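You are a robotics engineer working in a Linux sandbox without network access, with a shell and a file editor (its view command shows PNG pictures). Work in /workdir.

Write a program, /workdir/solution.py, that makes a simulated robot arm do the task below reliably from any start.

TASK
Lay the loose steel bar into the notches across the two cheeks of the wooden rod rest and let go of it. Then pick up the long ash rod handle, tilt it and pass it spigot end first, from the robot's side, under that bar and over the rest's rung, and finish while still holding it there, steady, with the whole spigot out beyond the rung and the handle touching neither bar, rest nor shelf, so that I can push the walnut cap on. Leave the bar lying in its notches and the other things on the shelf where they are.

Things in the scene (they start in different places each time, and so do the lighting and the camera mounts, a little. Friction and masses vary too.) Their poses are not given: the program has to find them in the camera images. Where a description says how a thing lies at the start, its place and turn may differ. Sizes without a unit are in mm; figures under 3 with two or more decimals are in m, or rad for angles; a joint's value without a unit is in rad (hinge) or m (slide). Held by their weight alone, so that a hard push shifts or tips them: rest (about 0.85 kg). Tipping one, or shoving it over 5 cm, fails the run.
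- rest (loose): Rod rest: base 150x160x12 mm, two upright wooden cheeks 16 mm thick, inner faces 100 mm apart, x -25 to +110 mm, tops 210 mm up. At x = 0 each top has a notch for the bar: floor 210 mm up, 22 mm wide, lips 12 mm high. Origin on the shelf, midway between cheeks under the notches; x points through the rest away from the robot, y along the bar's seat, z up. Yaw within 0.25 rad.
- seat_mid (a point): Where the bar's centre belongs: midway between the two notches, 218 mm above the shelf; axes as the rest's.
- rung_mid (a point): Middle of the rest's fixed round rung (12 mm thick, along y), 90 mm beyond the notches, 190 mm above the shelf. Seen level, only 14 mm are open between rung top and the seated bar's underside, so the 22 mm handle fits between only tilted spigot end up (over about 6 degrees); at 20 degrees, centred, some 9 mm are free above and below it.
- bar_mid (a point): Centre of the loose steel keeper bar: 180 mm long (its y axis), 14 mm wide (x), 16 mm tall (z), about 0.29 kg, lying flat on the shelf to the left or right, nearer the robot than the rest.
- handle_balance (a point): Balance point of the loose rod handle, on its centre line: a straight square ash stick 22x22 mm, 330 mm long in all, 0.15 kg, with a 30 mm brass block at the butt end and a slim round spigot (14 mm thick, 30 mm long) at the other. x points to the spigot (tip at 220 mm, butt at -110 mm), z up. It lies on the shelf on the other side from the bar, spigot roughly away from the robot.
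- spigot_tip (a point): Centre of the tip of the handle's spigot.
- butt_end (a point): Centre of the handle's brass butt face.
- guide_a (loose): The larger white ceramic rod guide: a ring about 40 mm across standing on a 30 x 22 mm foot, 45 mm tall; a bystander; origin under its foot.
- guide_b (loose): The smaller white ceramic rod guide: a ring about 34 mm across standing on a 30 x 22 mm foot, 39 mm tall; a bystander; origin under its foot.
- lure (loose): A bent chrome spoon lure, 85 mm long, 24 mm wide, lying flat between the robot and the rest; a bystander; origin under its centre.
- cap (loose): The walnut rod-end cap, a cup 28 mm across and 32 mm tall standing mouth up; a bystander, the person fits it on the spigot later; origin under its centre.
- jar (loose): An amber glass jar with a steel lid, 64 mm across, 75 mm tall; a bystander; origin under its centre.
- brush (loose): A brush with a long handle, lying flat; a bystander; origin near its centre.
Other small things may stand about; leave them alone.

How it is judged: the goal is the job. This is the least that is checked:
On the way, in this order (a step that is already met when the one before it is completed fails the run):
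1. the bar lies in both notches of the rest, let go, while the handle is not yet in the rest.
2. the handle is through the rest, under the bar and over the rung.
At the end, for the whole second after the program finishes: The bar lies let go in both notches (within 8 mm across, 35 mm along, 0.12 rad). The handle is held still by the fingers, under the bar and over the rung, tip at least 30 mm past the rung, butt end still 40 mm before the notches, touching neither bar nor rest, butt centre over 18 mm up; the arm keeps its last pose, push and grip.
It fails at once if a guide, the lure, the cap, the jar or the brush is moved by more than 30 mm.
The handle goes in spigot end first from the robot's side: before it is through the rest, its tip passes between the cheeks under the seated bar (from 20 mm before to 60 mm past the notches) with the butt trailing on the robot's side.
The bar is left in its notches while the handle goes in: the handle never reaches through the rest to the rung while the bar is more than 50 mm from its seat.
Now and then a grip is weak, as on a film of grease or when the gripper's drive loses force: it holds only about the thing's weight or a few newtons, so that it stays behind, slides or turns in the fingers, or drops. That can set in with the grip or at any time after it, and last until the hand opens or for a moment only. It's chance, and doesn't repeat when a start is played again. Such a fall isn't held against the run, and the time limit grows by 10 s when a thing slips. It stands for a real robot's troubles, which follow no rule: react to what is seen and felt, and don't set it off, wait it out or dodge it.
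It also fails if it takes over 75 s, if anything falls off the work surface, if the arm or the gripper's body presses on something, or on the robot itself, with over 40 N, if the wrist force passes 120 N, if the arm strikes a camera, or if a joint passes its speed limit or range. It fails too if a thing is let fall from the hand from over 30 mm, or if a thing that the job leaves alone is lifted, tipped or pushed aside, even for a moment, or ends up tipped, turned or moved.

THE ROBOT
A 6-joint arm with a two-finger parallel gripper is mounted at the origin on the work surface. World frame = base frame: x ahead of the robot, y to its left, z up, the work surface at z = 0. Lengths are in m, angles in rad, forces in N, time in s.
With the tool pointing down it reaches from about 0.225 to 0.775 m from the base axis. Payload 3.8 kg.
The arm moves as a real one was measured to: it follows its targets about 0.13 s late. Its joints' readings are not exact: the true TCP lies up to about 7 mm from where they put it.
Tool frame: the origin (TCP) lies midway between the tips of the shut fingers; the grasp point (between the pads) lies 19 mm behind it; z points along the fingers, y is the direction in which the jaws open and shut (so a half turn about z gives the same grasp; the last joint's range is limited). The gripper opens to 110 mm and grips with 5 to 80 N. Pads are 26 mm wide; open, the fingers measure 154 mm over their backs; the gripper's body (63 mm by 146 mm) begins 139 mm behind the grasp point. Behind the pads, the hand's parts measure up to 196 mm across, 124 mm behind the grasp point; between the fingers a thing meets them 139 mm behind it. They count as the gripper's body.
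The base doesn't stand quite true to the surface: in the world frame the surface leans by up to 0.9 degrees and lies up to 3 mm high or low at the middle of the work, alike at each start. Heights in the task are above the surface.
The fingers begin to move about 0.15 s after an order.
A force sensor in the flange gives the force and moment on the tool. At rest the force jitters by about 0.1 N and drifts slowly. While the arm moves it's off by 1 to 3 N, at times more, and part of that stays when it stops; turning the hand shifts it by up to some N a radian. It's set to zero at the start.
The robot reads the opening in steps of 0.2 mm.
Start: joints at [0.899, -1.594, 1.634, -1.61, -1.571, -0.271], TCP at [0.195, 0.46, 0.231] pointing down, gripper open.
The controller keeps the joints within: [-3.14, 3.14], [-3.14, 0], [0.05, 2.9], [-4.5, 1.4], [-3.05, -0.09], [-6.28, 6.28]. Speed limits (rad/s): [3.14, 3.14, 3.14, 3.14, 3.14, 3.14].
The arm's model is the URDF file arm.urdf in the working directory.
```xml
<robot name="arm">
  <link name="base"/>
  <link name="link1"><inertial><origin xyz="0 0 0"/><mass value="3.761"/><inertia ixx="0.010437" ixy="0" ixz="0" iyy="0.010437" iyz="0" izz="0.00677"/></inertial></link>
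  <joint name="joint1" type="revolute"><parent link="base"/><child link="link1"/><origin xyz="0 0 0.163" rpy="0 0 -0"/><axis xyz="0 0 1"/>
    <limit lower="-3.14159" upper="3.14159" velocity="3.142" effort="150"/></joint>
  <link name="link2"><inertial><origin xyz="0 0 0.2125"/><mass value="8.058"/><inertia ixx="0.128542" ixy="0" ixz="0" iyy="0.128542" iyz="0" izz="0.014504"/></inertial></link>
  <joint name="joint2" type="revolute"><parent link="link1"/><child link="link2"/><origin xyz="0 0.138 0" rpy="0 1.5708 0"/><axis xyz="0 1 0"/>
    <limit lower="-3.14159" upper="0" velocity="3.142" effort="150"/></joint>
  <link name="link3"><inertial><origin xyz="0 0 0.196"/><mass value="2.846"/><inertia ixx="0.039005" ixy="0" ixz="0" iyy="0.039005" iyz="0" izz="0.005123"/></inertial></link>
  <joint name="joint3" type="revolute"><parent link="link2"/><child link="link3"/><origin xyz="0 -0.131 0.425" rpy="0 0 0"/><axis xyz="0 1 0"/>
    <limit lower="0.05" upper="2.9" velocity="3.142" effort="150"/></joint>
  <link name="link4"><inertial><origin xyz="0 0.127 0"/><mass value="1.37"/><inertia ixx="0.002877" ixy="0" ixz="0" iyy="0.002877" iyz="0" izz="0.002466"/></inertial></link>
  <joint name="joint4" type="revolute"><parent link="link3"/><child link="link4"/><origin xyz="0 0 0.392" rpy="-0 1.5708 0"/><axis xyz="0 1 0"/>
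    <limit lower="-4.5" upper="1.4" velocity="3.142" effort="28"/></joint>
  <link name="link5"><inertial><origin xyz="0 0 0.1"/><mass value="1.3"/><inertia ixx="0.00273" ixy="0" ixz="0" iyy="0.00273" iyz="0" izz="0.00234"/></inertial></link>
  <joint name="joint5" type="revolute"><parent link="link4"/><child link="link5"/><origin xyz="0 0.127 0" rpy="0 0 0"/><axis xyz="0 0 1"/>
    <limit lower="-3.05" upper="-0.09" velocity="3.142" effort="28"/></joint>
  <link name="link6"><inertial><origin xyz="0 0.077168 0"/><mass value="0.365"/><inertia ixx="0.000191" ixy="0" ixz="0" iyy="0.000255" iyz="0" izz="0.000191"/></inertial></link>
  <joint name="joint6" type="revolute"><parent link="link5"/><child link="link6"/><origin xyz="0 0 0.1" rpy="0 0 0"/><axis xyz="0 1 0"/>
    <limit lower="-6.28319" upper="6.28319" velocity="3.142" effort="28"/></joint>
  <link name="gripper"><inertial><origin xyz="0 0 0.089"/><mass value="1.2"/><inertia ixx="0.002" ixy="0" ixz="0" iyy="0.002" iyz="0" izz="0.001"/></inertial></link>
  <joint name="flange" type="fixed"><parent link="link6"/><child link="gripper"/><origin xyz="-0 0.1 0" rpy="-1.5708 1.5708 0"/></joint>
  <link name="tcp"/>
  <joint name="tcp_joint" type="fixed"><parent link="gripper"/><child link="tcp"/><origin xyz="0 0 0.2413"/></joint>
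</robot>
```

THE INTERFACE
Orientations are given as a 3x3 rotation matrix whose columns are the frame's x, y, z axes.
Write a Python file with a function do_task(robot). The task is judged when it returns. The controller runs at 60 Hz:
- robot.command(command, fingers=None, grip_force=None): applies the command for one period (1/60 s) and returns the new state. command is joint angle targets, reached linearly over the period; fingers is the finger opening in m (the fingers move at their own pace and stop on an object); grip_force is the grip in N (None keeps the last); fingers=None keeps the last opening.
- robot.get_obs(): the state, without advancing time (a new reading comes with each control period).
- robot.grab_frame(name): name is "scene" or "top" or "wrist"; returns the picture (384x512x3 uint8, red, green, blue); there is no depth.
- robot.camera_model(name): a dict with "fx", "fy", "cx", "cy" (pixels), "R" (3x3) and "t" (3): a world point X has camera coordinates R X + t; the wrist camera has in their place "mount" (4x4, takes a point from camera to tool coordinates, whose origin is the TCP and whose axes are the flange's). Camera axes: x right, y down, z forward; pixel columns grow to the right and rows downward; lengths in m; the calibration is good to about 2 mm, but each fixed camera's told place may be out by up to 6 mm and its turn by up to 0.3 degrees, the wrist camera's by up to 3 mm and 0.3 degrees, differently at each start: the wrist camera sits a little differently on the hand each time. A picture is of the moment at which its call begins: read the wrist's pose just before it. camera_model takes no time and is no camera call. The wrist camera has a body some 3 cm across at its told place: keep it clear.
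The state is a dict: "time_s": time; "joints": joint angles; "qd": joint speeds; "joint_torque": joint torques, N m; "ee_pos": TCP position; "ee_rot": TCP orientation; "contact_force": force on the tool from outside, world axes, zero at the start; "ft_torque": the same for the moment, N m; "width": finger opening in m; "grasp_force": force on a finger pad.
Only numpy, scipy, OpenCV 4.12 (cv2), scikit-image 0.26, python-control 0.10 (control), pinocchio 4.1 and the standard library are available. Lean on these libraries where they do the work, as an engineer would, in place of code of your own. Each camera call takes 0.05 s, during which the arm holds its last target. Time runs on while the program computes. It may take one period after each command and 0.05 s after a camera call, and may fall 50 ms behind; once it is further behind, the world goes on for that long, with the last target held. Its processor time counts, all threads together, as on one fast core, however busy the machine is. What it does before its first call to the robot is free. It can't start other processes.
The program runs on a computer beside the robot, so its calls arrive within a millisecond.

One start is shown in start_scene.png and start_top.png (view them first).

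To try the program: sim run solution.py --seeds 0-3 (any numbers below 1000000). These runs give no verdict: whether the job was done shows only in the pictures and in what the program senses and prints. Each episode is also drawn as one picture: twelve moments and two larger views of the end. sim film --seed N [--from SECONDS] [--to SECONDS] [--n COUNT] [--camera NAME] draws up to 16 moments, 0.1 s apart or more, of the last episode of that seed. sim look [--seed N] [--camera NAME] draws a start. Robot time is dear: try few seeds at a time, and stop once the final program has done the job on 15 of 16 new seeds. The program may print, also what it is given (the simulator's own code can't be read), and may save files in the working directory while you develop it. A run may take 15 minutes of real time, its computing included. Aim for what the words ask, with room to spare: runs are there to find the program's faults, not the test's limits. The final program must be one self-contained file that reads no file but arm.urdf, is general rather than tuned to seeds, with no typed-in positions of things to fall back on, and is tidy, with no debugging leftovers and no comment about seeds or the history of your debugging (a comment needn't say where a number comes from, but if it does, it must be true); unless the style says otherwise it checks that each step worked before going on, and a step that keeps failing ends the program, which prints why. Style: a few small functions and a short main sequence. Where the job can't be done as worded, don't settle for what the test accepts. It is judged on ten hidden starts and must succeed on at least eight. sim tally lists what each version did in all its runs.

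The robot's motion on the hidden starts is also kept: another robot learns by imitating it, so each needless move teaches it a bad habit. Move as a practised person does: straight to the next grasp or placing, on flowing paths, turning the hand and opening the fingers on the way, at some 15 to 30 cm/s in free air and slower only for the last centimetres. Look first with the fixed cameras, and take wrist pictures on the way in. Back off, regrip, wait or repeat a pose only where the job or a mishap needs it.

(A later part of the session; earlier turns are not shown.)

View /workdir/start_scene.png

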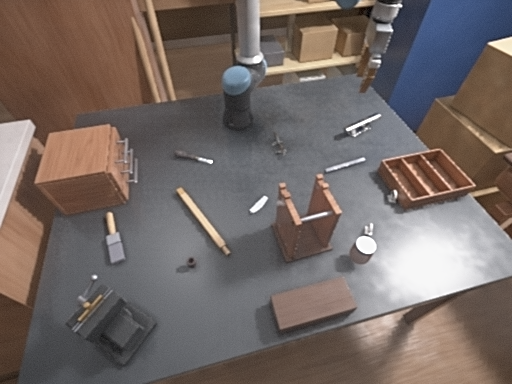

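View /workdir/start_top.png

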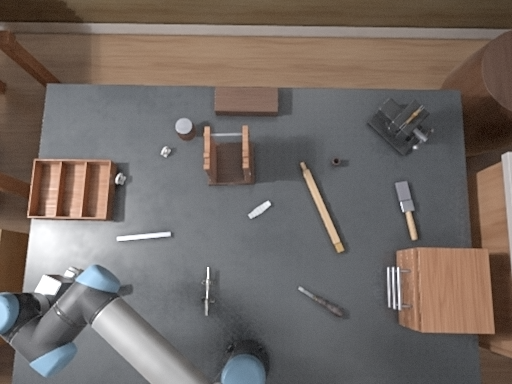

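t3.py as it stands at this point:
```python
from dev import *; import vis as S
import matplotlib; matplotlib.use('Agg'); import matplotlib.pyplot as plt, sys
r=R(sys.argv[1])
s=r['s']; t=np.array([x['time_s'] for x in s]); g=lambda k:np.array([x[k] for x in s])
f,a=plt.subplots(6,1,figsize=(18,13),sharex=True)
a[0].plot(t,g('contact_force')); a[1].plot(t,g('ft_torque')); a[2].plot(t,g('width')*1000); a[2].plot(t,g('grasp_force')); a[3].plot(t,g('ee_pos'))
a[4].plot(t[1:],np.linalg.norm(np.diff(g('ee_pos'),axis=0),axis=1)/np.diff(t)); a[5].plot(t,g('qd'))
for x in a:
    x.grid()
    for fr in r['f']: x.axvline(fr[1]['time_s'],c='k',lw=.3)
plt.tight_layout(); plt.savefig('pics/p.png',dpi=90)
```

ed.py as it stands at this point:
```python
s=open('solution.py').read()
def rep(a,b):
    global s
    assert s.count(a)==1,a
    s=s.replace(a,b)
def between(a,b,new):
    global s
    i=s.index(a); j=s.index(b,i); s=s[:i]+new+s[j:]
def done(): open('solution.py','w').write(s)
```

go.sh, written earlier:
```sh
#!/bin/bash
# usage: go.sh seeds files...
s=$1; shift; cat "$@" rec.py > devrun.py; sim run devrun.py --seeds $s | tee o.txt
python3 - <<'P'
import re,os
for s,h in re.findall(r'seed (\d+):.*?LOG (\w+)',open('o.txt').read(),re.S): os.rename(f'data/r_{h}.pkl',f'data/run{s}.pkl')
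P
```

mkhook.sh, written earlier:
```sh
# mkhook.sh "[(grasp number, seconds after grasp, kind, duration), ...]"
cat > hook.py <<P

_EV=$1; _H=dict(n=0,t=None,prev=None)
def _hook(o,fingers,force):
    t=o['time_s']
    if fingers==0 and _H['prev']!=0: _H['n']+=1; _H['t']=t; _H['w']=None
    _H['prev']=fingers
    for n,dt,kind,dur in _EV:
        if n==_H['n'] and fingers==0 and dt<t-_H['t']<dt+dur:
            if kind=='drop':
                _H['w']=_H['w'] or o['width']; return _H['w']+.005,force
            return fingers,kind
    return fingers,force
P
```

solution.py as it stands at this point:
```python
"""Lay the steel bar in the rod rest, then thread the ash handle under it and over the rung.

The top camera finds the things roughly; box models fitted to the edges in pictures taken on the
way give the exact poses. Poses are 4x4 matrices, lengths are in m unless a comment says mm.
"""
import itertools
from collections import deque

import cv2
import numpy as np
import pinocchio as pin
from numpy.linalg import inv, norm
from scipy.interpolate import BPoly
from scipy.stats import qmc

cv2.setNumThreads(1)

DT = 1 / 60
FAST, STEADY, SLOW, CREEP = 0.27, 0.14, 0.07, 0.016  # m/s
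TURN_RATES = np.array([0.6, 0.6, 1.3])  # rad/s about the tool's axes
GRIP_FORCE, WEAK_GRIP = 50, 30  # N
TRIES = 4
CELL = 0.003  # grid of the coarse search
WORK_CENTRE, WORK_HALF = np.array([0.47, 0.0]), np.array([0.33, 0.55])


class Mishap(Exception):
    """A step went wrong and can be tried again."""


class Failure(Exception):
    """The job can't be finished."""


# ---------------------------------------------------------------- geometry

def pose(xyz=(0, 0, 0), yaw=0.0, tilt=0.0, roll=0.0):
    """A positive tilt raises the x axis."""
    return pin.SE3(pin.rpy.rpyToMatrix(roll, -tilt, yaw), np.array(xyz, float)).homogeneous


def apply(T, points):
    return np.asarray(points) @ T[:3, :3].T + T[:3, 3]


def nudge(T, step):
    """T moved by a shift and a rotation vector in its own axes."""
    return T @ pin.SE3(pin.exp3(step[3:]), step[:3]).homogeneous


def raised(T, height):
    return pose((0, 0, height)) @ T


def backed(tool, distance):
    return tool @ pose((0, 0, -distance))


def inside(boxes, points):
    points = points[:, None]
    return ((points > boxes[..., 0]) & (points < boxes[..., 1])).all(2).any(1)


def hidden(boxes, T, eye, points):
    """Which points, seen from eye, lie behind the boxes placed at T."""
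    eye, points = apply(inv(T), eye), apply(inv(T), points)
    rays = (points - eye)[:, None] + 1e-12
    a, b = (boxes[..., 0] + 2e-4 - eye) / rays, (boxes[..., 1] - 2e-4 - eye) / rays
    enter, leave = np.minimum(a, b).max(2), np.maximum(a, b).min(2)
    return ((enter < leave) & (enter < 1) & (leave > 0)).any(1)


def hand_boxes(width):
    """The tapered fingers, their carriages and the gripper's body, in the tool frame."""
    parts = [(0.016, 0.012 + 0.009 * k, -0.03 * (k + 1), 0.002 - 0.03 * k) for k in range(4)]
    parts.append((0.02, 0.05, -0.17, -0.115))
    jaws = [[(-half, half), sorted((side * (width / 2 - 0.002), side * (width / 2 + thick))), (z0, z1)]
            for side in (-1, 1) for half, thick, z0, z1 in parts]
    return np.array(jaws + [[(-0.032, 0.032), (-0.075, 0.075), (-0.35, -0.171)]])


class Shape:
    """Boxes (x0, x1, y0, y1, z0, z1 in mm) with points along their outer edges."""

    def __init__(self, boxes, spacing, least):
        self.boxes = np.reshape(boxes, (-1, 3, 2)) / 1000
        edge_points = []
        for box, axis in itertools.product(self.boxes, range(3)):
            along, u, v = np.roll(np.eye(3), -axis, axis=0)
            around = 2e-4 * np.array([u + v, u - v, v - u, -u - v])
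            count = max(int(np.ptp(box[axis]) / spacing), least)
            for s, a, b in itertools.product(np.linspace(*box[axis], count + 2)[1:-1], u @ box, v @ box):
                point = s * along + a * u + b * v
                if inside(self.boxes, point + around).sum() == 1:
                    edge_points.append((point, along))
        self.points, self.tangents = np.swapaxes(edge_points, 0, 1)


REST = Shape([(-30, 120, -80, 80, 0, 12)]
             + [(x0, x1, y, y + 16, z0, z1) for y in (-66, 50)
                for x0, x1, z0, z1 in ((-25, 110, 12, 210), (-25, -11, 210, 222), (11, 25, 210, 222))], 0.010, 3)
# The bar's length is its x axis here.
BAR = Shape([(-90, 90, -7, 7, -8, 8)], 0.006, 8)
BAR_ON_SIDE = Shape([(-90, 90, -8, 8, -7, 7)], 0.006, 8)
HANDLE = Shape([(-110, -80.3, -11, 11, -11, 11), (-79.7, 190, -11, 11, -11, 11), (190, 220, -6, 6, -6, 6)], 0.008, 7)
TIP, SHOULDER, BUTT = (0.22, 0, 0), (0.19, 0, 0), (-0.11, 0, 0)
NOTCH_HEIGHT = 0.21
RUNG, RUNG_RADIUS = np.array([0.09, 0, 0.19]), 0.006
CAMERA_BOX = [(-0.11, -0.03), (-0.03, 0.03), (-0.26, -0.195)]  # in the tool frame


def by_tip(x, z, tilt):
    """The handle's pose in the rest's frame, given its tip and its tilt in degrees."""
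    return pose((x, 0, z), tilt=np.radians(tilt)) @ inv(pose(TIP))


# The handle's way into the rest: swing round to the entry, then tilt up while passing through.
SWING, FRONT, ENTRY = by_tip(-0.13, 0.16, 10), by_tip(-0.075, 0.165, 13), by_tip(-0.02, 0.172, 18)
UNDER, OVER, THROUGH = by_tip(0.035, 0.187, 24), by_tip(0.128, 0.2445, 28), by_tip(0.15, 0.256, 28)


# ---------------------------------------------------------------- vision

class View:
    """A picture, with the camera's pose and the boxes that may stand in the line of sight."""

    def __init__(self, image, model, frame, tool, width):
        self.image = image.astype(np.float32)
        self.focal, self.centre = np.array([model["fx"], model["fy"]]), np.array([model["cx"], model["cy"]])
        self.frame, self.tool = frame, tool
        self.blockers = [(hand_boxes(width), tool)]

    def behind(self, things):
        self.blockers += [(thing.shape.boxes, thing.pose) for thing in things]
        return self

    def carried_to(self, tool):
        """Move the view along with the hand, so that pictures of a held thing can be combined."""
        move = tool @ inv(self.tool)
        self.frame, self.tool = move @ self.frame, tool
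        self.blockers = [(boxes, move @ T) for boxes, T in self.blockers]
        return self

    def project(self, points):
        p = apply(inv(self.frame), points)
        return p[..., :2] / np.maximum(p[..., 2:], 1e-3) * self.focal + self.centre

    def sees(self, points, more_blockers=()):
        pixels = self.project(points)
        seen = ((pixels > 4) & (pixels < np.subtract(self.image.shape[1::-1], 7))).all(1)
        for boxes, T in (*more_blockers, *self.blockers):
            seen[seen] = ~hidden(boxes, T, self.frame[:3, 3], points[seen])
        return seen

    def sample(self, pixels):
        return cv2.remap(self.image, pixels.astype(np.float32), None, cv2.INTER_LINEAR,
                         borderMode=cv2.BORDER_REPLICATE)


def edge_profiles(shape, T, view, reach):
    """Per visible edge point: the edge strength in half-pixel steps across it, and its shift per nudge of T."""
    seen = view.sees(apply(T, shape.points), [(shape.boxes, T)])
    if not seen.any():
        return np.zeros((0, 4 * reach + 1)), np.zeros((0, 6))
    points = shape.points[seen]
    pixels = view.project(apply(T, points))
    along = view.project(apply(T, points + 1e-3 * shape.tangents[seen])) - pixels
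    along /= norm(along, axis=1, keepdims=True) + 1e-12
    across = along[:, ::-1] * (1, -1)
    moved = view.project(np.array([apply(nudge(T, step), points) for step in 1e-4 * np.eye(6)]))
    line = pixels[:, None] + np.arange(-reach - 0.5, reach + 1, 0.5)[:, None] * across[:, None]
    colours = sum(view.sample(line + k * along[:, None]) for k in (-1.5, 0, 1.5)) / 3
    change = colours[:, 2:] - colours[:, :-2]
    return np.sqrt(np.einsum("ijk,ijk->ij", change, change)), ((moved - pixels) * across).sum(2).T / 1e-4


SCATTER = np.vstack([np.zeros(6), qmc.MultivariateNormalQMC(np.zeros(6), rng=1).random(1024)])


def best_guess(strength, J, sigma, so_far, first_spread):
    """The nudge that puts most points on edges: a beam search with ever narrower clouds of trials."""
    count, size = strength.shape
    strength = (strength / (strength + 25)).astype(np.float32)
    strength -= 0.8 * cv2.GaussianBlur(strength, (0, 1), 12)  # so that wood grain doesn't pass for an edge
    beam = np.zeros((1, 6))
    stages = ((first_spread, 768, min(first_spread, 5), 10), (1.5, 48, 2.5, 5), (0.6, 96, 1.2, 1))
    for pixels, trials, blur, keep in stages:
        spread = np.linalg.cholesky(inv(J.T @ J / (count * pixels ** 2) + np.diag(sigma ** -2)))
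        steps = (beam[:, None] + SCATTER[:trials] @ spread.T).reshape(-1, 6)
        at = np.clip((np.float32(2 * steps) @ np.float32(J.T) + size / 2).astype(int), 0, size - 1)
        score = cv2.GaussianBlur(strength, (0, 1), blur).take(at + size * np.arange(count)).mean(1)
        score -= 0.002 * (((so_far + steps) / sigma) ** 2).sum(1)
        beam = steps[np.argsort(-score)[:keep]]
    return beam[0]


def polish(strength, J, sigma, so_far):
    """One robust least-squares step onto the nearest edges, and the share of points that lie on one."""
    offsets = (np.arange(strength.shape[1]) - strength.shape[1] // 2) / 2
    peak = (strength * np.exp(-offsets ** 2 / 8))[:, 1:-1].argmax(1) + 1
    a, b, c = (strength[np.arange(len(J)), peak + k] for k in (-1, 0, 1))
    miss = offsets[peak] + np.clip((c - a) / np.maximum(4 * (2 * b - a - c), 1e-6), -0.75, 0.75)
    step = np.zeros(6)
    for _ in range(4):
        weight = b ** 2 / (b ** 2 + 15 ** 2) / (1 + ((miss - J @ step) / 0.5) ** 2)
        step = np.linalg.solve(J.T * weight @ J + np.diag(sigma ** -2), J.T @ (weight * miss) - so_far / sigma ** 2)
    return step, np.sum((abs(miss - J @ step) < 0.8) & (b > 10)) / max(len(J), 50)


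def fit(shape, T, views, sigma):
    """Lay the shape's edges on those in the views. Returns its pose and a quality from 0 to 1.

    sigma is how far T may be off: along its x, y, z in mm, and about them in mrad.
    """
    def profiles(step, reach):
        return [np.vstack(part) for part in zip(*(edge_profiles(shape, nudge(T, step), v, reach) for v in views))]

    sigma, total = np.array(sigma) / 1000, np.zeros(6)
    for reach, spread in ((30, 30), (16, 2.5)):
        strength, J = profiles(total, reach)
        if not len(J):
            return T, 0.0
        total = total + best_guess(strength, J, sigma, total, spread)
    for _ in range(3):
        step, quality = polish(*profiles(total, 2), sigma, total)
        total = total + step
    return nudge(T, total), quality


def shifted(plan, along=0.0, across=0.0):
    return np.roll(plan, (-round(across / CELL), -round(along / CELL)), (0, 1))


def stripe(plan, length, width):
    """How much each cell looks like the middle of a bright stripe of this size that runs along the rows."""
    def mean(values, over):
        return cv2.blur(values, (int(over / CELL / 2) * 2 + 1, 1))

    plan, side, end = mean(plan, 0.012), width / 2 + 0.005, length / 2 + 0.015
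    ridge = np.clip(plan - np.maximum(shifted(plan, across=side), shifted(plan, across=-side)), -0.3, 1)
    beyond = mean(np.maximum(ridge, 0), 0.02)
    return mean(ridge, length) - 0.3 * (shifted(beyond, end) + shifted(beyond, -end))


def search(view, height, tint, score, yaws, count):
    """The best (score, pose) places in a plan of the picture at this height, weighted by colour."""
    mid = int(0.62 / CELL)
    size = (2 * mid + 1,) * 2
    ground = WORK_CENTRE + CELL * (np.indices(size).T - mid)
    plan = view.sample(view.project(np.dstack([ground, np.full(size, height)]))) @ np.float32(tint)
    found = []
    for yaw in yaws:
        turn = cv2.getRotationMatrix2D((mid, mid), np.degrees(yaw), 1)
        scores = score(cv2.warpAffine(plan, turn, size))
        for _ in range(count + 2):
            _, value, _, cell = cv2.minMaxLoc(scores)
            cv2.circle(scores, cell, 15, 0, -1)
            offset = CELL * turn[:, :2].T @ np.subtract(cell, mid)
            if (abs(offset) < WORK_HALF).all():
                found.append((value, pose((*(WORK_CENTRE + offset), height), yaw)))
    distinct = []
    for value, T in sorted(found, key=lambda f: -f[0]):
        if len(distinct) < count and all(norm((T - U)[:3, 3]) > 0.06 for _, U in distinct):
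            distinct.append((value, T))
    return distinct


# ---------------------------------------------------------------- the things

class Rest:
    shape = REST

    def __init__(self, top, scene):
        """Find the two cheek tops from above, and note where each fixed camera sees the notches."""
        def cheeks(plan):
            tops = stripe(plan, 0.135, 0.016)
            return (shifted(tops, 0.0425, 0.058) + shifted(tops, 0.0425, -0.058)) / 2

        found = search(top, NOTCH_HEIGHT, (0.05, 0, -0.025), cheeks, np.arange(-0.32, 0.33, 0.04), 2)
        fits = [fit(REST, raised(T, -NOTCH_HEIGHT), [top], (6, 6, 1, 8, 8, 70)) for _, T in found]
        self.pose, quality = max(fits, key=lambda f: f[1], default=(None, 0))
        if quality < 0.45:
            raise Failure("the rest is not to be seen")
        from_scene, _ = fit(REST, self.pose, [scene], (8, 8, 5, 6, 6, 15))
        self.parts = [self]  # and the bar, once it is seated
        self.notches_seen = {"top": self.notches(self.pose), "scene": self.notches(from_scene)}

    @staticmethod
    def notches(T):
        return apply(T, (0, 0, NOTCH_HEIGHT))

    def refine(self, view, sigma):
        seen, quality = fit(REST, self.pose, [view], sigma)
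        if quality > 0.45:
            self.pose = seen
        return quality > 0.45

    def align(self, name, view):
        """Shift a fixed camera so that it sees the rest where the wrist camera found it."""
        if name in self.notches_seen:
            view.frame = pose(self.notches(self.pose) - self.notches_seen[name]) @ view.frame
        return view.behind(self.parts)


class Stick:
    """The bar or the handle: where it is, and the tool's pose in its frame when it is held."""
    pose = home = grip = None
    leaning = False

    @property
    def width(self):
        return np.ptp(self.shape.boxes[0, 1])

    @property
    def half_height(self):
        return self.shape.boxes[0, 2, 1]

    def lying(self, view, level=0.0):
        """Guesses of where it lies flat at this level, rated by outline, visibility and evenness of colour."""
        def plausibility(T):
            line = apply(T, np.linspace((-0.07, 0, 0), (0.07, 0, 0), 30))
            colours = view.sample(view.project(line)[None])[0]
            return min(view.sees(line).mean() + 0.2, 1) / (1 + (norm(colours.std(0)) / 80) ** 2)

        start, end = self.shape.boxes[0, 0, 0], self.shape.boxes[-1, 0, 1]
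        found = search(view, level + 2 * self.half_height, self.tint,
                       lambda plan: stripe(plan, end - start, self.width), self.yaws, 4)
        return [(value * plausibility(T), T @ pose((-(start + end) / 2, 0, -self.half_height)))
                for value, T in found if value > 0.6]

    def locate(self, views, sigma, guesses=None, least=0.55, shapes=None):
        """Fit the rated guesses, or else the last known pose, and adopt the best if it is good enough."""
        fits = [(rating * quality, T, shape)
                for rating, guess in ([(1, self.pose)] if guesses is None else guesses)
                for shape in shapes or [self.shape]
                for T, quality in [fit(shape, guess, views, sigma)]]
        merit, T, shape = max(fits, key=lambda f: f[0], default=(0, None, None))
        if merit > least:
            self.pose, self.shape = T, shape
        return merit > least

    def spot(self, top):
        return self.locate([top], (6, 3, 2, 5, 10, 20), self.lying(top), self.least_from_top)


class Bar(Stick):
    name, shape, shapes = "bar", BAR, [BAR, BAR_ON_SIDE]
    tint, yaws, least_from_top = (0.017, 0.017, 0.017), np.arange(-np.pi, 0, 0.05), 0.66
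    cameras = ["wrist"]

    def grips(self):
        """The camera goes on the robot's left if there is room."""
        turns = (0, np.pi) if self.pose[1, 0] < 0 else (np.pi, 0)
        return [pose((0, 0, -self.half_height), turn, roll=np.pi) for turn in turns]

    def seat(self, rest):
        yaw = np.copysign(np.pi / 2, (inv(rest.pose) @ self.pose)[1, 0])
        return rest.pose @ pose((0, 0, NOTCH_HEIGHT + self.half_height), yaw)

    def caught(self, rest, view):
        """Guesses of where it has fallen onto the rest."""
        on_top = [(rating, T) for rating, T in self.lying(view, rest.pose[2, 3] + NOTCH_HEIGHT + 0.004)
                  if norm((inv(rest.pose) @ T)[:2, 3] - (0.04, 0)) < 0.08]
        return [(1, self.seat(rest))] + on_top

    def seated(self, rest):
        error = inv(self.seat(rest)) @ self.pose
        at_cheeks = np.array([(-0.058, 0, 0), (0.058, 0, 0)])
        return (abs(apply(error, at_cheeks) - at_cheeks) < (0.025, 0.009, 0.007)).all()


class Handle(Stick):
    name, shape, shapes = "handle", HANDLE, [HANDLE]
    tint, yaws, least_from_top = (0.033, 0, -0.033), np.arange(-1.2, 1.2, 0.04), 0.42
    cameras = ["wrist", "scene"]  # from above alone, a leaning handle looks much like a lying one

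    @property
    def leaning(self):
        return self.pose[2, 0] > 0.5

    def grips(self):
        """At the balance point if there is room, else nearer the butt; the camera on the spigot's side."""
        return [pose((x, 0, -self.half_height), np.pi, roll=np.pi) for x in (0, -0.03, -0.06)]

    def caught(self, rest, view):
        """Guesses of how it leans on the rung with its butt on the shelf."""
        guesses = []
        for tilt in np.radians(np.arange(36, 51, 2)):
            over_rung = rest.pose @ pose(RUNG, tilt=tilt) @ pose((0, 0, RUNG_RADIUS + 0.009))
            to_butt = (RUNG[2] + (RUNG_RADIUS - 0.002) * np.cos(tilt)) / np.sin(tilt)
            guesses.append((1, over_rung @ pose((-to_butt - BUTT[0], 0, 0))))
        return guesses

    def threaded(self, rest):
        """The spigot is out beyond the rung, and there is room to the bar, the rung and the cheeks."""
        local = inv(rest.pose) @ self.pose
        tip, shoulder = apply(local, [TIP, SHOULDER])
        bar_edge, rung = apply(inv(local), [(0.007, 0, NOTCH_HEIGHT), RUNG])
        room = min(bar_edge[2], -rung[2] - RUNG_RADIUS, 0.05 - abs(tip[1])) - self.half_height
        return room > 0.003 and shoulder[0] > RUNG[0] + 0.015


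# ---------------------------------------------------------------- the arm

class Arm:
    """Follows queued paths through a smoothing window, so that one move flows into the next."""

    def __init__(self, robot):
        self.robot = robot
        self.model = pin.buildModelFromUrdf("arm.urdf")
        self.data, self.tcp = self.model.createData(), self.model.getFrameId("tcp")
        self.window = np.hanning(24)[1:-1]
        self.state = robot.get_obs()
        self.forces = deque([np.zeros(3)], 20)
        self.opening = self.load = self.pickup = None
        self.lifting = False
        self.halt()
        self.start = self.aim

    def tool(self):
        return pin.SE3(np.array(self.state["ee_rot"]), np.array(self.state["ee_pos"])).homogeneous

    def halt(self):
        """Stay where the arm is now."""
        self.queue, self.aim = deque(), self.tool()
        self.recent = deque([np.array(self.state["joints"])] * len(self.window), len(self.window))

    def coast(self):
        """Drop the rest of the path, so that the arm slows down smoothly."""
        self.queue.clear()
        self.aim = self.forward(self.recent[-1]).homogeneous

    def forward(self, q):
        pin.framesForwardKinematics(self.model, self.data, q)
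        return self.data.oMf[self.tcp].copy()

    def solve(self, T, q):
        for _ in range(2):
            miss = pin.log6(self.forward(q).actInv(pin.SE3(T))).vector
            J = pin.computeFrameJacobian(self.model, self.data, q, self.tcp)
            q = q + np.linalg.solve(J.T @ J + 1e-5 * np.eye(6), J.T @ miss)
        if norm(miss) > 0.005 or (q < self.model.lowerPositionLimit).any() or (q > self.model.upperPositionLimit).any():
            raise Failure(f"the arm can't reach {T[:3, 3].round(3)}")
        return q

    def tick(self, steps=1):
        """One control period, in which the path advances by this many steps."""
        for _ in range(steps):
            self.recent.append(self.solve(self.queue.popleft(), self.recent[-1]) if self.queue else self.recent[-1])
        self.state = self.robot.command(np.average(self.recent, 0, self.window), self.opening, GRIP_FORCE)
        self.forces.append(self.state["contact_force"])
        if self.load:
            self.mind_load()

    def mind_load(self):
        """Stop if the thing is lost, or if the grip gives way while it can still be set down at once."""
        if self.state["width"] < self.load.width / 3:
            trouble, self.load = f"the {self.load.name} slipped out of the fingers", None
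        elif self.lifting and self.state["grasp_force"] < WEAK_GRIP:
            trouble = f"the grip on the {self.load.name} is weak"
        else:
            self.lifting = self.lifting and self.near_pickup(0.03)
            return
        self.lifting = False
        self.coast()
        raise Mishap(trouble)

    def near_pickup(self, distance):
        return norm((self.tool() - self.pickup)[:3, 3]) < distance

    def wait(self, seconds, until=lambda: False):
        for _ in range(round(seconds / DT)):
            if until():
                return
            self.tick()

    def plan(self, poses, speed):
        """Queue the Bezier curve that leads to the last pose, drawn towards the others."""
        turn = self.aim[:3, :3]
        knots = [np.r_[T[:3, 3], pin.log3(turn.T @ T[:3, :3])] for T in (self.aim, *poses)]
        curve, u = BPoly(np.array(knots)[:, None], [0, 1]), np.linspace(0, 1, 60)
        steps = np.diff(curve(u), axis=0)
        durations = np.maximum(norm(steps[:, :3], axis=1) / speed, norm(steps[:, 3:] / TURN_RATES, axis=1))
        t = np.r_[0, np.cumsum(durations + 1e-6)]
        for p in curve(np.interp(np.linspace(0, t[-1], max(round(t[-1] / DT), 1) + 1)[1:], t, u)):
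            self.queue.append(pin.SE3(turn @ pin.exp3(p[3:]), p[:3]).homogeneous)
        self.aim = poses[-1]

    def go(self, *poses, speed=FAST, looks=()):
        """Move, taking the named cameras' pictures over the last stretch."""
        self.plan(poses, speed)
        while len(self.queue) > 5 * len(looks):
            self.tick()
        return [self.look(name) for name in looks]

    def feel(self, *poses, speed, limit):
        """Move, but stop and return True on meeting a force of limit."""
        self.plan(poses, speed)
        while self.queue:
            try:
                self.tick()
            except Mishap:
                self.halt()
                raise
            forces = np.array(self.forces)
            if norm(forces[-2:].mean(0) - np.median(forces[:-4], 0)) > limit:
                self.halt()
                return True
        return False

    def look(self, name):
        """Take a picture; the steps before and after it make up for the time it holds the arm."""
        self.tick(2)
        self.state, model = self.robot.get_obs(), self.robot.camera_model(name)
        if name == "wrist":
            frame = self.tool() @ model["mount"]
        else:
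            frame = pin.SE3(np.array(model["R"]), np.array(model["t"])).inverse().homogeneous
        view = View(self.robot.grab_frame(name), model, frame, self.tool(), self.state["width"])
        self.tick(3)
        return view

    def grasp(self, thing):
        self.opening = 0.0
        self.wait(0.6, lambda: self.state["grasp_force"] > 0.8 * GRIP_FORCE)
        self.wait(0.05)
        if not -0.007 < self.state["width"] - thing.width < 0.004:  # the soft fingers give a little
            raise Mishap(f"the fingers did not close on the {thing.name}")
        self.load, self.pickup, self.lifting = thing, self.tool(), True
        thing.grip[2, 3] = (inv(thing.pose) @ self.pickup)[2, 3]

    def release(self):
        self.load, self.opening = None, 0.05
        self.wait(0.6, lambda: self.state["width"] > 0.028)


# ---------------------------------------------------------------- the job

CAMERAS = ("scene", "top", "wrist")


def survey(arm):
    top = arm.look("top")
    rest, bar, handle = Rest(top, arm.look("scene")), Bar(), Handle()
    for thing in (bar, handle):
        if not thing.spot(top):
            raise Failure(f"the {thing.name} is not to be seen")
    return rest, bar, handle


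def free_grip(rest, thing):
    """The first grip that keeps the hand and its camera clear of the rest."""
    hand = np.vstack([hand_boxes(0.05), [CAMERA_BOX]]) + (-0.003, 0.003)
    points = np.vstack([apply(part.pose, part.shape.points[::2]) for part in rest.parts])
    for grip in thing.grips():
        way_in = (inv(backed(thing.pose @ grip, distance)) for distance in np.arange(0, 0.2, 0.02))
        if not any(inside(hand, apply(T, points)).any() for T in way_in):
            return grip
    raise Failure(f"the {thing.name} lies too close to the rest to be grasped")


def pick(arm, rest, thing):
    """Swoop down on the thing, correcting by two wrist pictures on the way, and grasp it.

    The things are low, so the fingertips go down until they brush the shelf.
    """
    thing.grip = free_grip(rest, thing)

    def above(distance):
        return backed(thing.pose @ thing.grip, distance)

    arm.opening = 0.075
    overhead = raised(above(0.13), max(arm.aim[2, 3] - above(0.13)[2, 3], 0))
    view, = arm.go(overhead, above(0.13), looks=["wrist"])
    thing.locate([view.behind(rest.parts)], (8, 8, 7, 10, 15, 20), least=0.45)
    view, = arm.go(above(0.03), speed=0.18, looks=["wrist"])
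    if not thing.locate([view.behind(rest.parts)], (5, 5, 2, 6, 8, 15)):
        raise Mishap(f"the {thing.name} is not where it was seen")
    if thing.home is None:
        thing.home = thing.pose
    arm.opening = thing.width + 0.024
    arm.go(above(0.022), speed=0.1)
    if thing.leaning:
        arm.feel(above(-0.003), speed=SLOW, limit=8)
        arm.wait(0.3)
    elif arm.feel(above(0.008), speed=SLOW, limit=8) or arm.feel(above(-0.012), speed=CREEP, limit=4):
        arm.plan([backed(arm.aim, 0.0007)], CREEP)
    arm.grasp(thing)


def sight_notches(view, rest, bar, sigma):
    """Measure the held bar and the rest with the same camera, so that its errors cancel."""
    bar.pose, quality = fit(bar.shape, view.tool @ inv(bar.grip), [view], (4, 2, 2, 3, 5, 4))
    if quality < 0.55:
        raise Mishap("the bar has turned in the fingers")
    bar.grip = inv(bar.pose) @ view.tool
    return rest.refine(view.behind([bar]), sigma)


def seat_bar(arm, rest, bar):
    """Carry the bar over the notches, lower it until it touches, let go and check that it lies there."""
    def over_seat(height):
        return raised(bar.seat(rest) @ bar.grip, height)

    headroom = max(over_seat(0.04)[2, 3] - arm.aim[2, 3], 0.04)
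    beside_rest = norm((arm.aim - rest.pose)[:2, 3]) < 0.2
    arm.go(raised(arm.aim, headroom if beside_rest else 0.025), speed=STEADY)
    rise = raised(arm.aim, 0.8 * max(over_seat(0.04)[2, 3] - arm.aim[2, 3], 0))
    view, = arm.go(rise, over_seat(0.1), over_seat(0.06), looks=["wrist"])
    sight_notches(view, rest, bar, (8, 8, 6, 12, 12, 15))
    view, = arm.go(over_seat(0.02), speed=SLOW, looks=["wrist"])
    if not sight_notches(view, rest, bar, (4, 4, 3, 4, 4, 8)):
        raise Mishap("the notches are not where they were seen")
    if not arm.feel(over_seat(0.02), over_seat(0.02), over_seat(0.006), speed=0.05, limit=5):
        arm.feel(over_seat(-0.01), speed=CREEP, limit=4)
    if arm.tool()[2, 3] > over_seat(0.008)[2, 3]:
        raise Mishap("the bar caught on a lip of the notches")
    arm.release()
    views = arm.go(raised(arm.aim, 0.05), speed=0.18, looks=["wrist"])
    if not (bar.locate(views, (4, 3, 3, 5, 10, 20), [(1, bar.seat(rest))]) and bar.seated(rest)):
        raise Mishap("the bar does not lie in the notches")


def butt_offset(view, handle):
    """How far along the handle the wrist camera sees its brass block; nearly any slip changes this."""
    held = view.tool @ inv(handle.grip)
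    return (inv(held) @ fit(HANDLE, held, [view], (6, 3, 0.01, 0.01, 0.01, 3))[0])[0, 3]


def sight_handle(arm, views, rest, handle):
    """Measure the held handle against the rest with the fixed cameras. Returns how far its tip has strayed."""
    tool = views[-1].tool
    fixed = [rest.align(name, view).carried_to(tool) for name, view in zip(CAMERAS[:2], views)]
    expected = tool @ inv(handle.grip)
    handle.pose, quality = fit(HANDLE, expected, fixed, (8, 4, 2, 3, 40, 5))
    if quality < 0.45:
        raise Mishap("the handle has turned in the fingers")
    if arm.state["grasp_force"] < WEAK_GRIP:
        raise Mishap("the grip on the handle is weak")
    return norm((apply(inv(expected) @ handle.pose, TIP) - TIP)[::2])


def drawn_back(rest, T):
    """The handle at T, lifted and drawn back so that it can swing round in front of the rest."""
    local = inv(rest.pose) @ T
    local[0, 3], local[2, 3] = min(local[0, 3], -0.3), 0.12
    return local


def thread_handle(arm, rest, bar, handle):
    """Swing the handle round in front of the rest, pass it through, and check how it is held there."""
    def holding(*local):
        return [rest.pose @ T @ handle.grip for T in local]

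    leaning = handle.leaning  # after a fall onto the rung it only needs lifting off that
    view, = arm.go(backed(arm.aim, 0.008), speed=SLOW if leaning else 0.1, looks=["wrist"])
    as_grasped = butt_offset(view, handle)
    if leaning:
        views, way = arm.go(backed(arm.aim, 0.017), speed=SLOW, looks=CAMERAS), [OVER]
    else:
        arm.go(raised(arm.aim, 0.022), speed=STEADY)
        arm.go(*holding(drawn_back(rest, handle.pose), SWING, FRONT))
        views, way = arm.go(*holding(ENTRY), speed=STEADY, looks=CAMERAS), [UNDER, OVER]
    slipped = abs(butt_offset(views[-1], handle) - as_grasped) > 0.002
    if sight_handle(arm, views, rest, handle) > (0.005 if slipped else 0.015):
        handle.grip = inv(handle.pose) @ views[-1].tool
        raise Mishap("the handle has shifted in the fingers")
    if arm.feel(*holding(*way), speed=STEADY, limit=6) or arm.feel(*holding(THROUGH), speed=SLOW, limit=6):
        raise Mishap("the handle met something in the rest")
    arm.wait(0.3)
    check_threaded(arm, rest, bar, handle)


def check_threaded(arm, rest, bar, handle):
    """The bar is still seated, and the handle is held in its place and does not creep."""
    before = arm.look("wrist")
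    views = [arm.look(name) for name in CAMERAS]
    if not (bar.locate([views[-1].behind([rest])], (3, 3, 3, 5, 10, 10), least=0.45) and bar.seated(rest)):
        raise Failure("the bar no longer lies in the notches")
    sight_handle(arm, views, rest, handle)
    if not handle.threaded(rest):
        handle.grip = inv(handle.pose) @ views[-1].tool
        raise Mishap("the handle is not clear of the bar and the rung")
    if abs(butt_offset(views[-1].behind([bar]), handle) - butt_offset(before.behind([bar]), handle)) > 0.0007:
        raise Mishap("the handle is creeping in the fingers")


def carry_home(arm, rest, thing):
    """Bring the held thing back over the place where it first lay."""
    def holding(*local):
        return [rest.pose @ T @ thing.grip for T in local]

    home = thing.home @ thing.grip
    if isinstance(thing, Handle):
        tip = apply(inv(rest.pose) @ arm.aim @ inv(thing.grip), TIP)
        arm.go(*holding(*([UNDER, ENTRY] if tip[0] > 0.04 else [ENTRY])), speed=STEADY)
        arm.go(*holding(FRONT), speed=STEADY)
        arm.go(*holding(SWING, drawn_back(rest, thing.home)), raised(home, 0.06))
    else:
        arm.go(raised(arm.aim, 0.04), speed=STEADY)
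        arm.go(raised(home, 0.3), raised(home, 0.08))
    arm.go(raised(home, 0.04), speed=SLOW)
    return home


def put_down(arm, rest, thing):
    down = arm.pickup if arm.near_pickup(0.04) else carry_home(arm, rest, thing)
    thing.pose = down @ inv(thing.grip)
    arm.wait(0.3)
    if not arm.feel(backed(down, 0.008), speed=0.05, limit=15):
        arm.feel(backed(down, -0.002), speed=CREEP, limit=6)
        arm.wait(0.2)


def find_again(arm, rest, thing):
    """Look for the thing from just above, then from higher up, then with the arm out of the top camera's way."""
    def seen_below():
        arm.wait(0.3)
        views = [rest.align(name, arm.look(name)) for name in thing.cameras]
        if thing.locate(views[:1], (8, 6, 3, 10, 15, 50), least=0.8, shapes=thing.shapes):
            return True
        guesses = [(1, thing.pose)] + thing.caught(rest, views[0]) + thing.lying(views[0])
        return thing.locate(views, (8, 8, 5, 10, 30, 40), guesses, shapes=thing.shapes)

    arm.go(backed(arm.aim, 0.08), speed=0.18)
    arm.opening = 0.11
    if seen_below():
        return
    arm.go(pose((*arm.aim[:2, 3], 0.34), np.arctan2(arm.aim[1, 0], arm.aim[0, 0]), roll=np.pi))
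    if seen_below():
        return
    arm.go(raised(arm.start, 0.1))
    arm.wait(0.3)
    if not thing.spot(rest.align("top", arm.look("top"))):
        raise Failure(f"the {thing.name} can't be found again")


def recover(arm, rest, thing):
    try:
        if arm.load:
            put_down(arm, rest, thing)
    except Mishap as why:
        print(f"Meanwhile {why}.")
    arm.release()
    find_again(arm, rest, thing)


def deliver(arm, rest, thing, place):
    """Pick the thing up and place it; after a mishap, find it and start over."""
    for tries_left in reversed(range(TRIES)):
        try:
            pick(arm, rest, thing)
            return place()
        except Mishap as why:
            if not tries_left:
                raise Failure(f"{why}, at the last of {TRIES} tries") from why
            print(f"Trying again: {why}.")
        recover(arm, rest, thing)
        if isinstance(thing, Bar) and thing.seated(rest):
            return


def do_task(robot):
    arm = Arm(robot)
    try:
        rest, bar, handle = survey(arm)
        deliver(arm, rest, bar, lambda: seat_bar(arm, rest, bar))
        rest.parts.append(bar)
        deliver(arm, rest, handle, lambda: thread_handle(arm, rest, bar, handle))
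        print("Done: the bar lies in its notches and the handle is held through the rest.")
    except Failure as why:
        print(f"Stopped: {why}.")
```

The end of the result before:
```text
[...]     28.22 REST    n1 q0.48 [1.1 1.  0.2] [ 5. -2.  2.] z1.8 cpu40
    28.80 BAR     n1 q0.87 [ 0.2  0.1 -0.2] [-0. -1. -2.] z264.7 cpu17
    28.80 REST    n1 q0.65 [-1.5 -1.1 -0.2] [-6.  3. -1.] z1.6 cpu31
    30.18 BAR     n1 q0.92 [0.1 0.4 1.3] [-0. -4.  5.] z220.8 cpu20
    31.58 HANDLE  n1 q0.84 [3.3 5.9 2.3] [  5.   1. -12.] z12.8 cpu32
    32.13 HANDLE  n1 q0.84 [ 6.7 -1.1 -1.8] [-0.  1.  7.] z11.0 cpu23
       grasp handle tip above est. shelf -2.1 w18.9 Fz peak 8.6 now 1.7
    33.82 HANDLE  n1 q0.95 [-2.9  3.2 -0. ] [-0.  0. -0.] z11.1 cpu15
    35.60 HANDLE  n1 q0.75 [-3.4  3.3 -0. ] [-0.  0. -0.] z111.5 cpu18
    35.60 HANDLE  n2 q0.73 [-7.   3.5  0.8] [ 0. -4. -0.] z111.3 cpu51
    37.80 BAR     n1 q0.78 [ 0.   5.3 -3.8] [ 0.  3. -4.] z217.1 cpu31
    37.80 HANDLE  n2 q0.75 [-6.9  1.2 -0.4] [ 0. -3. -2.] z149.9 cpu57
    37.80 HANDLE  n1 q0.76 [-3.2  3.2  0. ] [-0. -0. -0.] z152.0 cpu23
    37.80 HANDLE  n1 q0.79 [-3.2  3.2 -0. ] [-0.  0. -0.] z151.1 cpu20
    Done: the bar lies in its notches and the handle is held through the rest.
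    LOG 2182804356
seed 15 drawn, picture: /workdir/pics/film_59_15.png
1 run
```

```bash
cd /workdir; python3 t3.py 14; cp pics/p.png pics/p1.png; python3 t3.py 15; sim film --seed 15 --from 7.9 --to 9.4 --n 12 --camera wrist
```

View /workdir/pics/p1.png

View /workdir/pics/p.png

```text
picture: /workdir/pics/part_0_15.png
```

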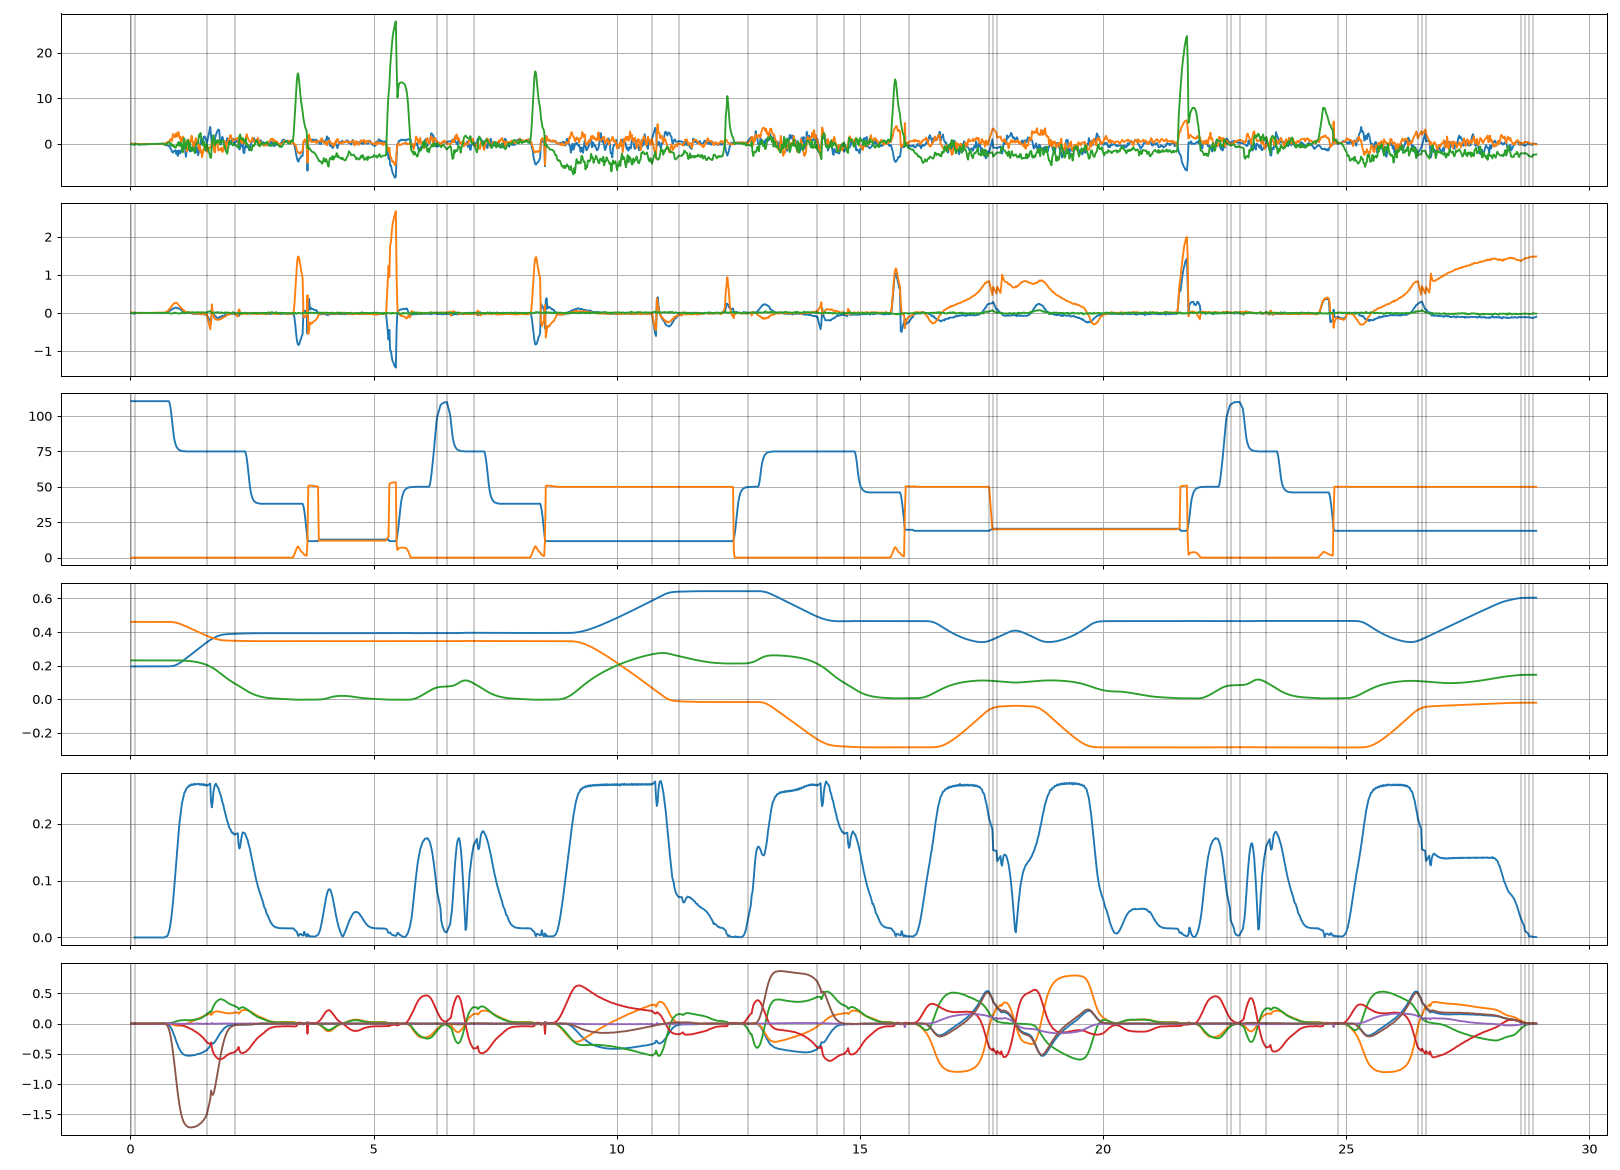

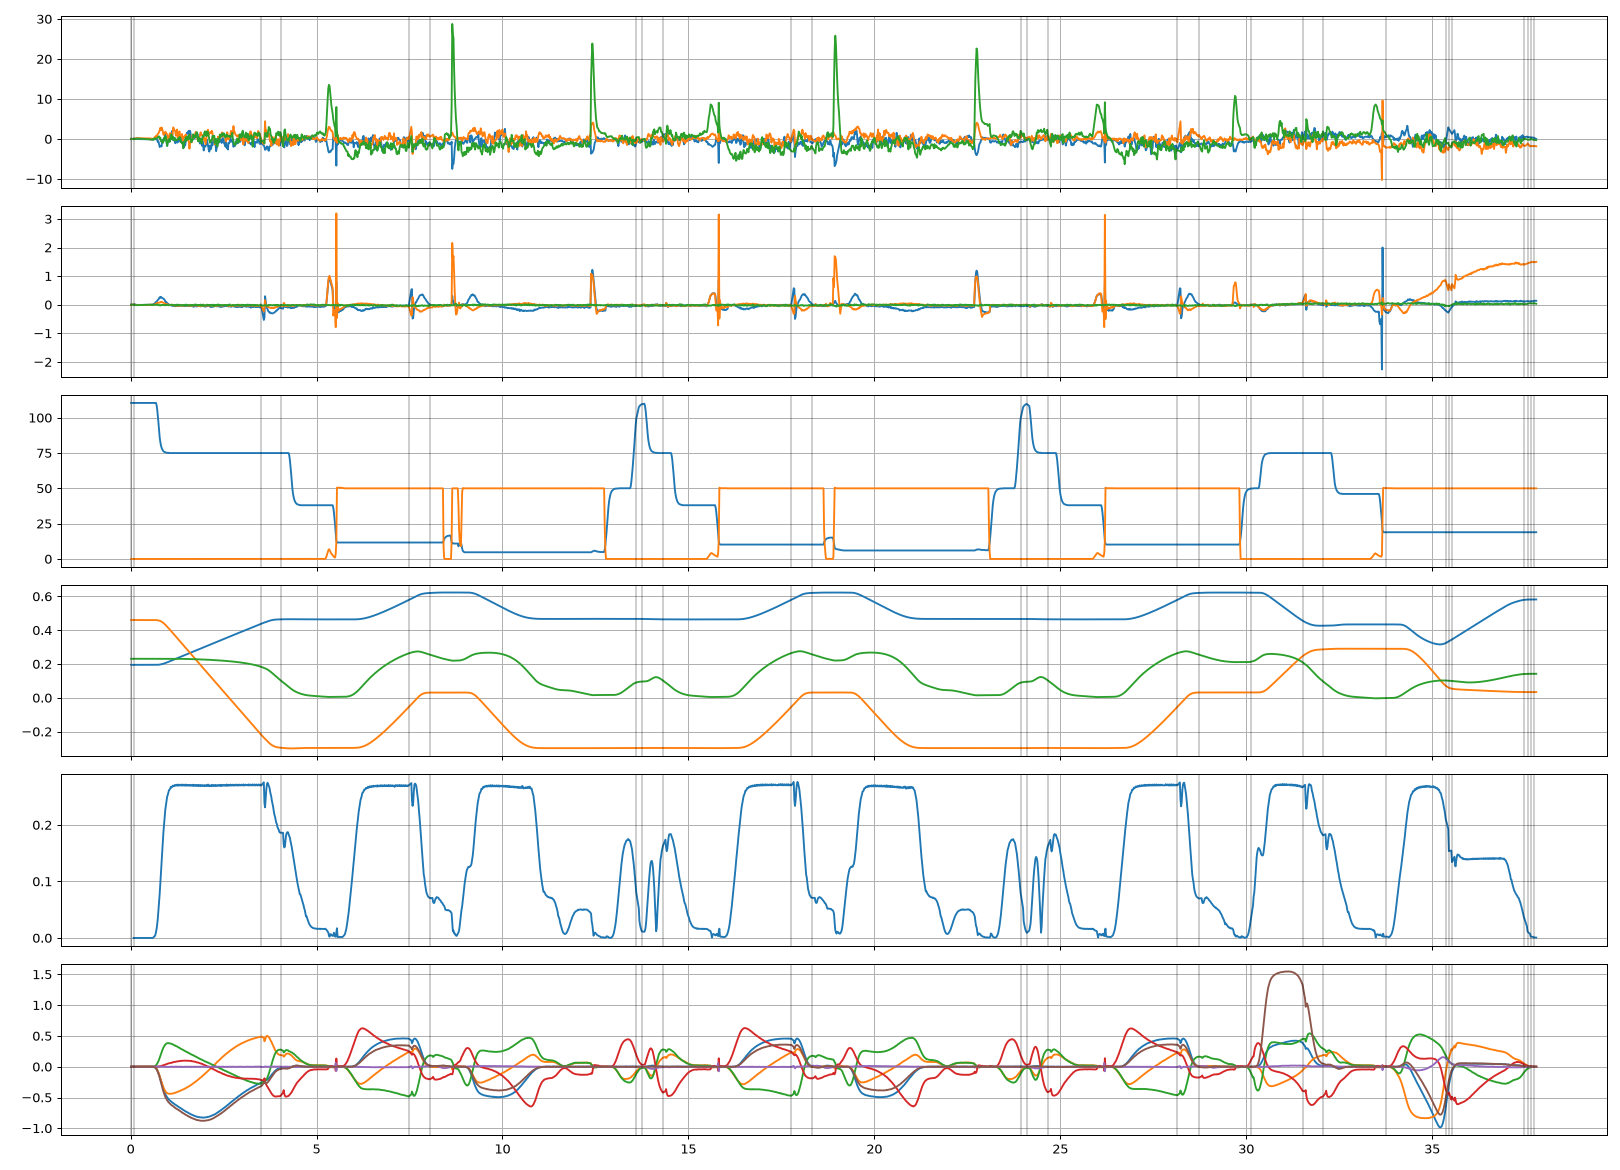

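```bash
cd /workdir; python3 - <<'E'
from ed import *
import ed
between("    def refine(self","    def align(",'''    def refine(self, view, *sigmas):
        """Fit the rest anew, searching more widely while the fit is doubtful."""
        least, start = 0.45, self.pose
        for sigma in sigmas:
            seen, quality = fit(REST, start, [view], sigma)
            if quality > least:
                least, self.pose = quality, seen
            if quality > 0.62:
                break
        return self.pose is not start

''')
rep("def sight_notches(view, rest, bar, sigma):","def sight_notches(view, rest, bar, *sigmas):")
rep("view.behind([bar]), sigma)","view.behind([bar]), *sigmas)")
rep("(4, 4, 3, 4, 4, 8)):","(4, 4, 3, 4, 4, 8), (10, 10, 6, 10, 10, 15)):")
rep('''over_seat(-0.01), speed=CREEP, limit=4)
    if arm.tool()[2, 3] > over_seat(0.008)[2, 3]:
        raise Mishap("the bar caught on a lip of the notches")''','''over_seat(-0.013), speed=CREEP, limit=4)
    if arm.tool()[2, 3] > over_seat(0.016)[2, 3]:
        raise Mishap("the bar met something above the notches")''')
rep('''        arm.feel(backed(down, -0.002), speed=CREEP, limit=6)
        arm.wait(0.2)
''','''        arm.feel(backed(down, -0.01), speed=CREEP, limit=5)
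''')
rep('''    overhead = raised(above(0.13), max(arm.aim[2, 3] - above(0.13)[2, 3], 0))
    view, = arm.go(overhead, above(0.13), looks=["wrist"])
''','''    hover = above(np.clip(norm((arm.aim - above(0))[:3, 3]), 0.08, 0.13))
    view, = arm.go(raised(hover, max(arm.aim[2, 3] - hover[2, 3], 0)), hover, looks=["wrist"])
''')
rep('''    def holding(*local):
        return [rest.pose @ T @ handle.grip for T in local]

''','')
rep('''    def holding(*local):
        return [rest.pose @ T @ thing.grip for T in local]

''','')
rep('''    def threaded(self''','''    def via(self, rest, *places):
        """The tool poses that hold the handle at these places in the rest's frame."""
        return [rest.pose @ T @ self.grip for T in places]

    def threaded(self''')
i=ed.s.index("def carry_home")
ed.s=ed.s[:i].replace("*holding(","*handle.via(rest, ")+ed.s[i:].replace("*holding(","*thing.via(rest, ")
rep('''    if arm.feel(*handle.via(rest, *way), speed=STEADY, limit=6) or arm.feel(*handle.via(rest, THROUGH), speed=SLOW, limit=6):
        raise Mishap("the handle met something in the rest")
''','''    for places, speed in ((way, STEADY), ([THROUGH], SLOW)):
        if arm.feel(*handle.via(rest, *places), speed=speed, limit=6):
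            raise Mishap("the handle met something in the rest")
''')
done()
E
sh mkhook.sh "[(1,2.35,'drop',.3),(2,2.6,'drop',.3),(3,2.6,'drop',.3)]"; ./go.sh 16 solution.py hook.py | grep -v cpu;  sh mkhook.sh "[(1,1.0,'drop',.3),(3,1.4,'drop',.3),(4,0.6,'drop',.2)]"; ./go.sh 17 solution.py hook.py | grep -v cpu
```

```text
seed 16: stopped at 28.97 s: the program stopped with an error, or used up its computing time (28.97 s, 1.63 s of it while the program computed)
  peaks (forces smoothed over 0.04 s; joint_speed as a share of its limit): {'wrist_N': 10.93, 'joint_speed': 0.43}
  printed:
    Traceback (most recent call last):
      File "/workdir/devrun.py", line 809, in do_task
        _pk.dump(_LOG,open(f'/workdir/data/r_{n}.pkl','wb')); print('LOG',n)
        ~~~~~~~~^^^^^^^^^^^^^^^^^^^^^^^^^^^^^^^^^^^^^^^^^^^^
    OSError: [Errno 27] File too large
       grasp bar tip above est. shelf -1.6 w11.6 Fz peak 13.0 now -1.3
    Trying again: the bar slipped out of the fingers.
       grasp bar tip above est. shelf 0.1 w13.5 Fz peak 13.1 now -0.7
    Trying again: the bar slipped out of the fingers.
       grasp handle tip above est. shelf 0.9 w18.9 Fz peak 8.4 now 1.0
    Trying again: the handle slipped out of the fingers.
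    Stopped: the handle can't be found again.
seed 16 drawn, picture: /workdir/pics/film_60_16.png
1 run
seed 17: stopped at 33.37 s: the program stopped with an error, or used up its computing time (33.37 s, 1.27 s of it while the program computed)
  peaks (forces smoothed over 0.04 s; joint_speed as a share of its limit): {'wrist_N': 14.42, 'joint_speed': 0.42}
  printed:
    Traceback (most recent call last):
      File "/workdir/devrun.py", line 809, in do_task
        _pk.dump(_LOG,open(f'/workdir/data/r_{n}.pkl','wb')); print('LOG',n)
        ~~~~~~~~^^^^^^^^^^^^^^^^^^^^^^^^^^^^^^^^^^^^^^^^^^^^
    OSError: [Errno 27] File too large
       grasp bar tip above est. shelf -1.3 w11.6 Fz peak 16.8 now -0.2
    Trying again: the bar slipped out of the fingers.
       grasp bar tip above est. shelf -1.9 w11.6 Fz peak 13.0 now -1.1
       grasp handle tip above est. shelf 0.8 w19.7 Fz peak 15.3 now 1.2
    Trying again: the handle slipped out of the fingers.
       grasp handle tip above est. shelf 0.7 w19.7 Fz peak 12.4 now -0.7
    Trying again: the grip on the handle is weak.
    Meanwhile the handle slipped out of the fingers.
       grasp handle tip above est. shelf 5.3 w19.8 Fz peak 11.8 now -0.7
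    Done: the bar lies in its notches and the handle is held through the rest.
seed 17 drawn, picture: /workdir/pics/film_61_17.png
1 run
```

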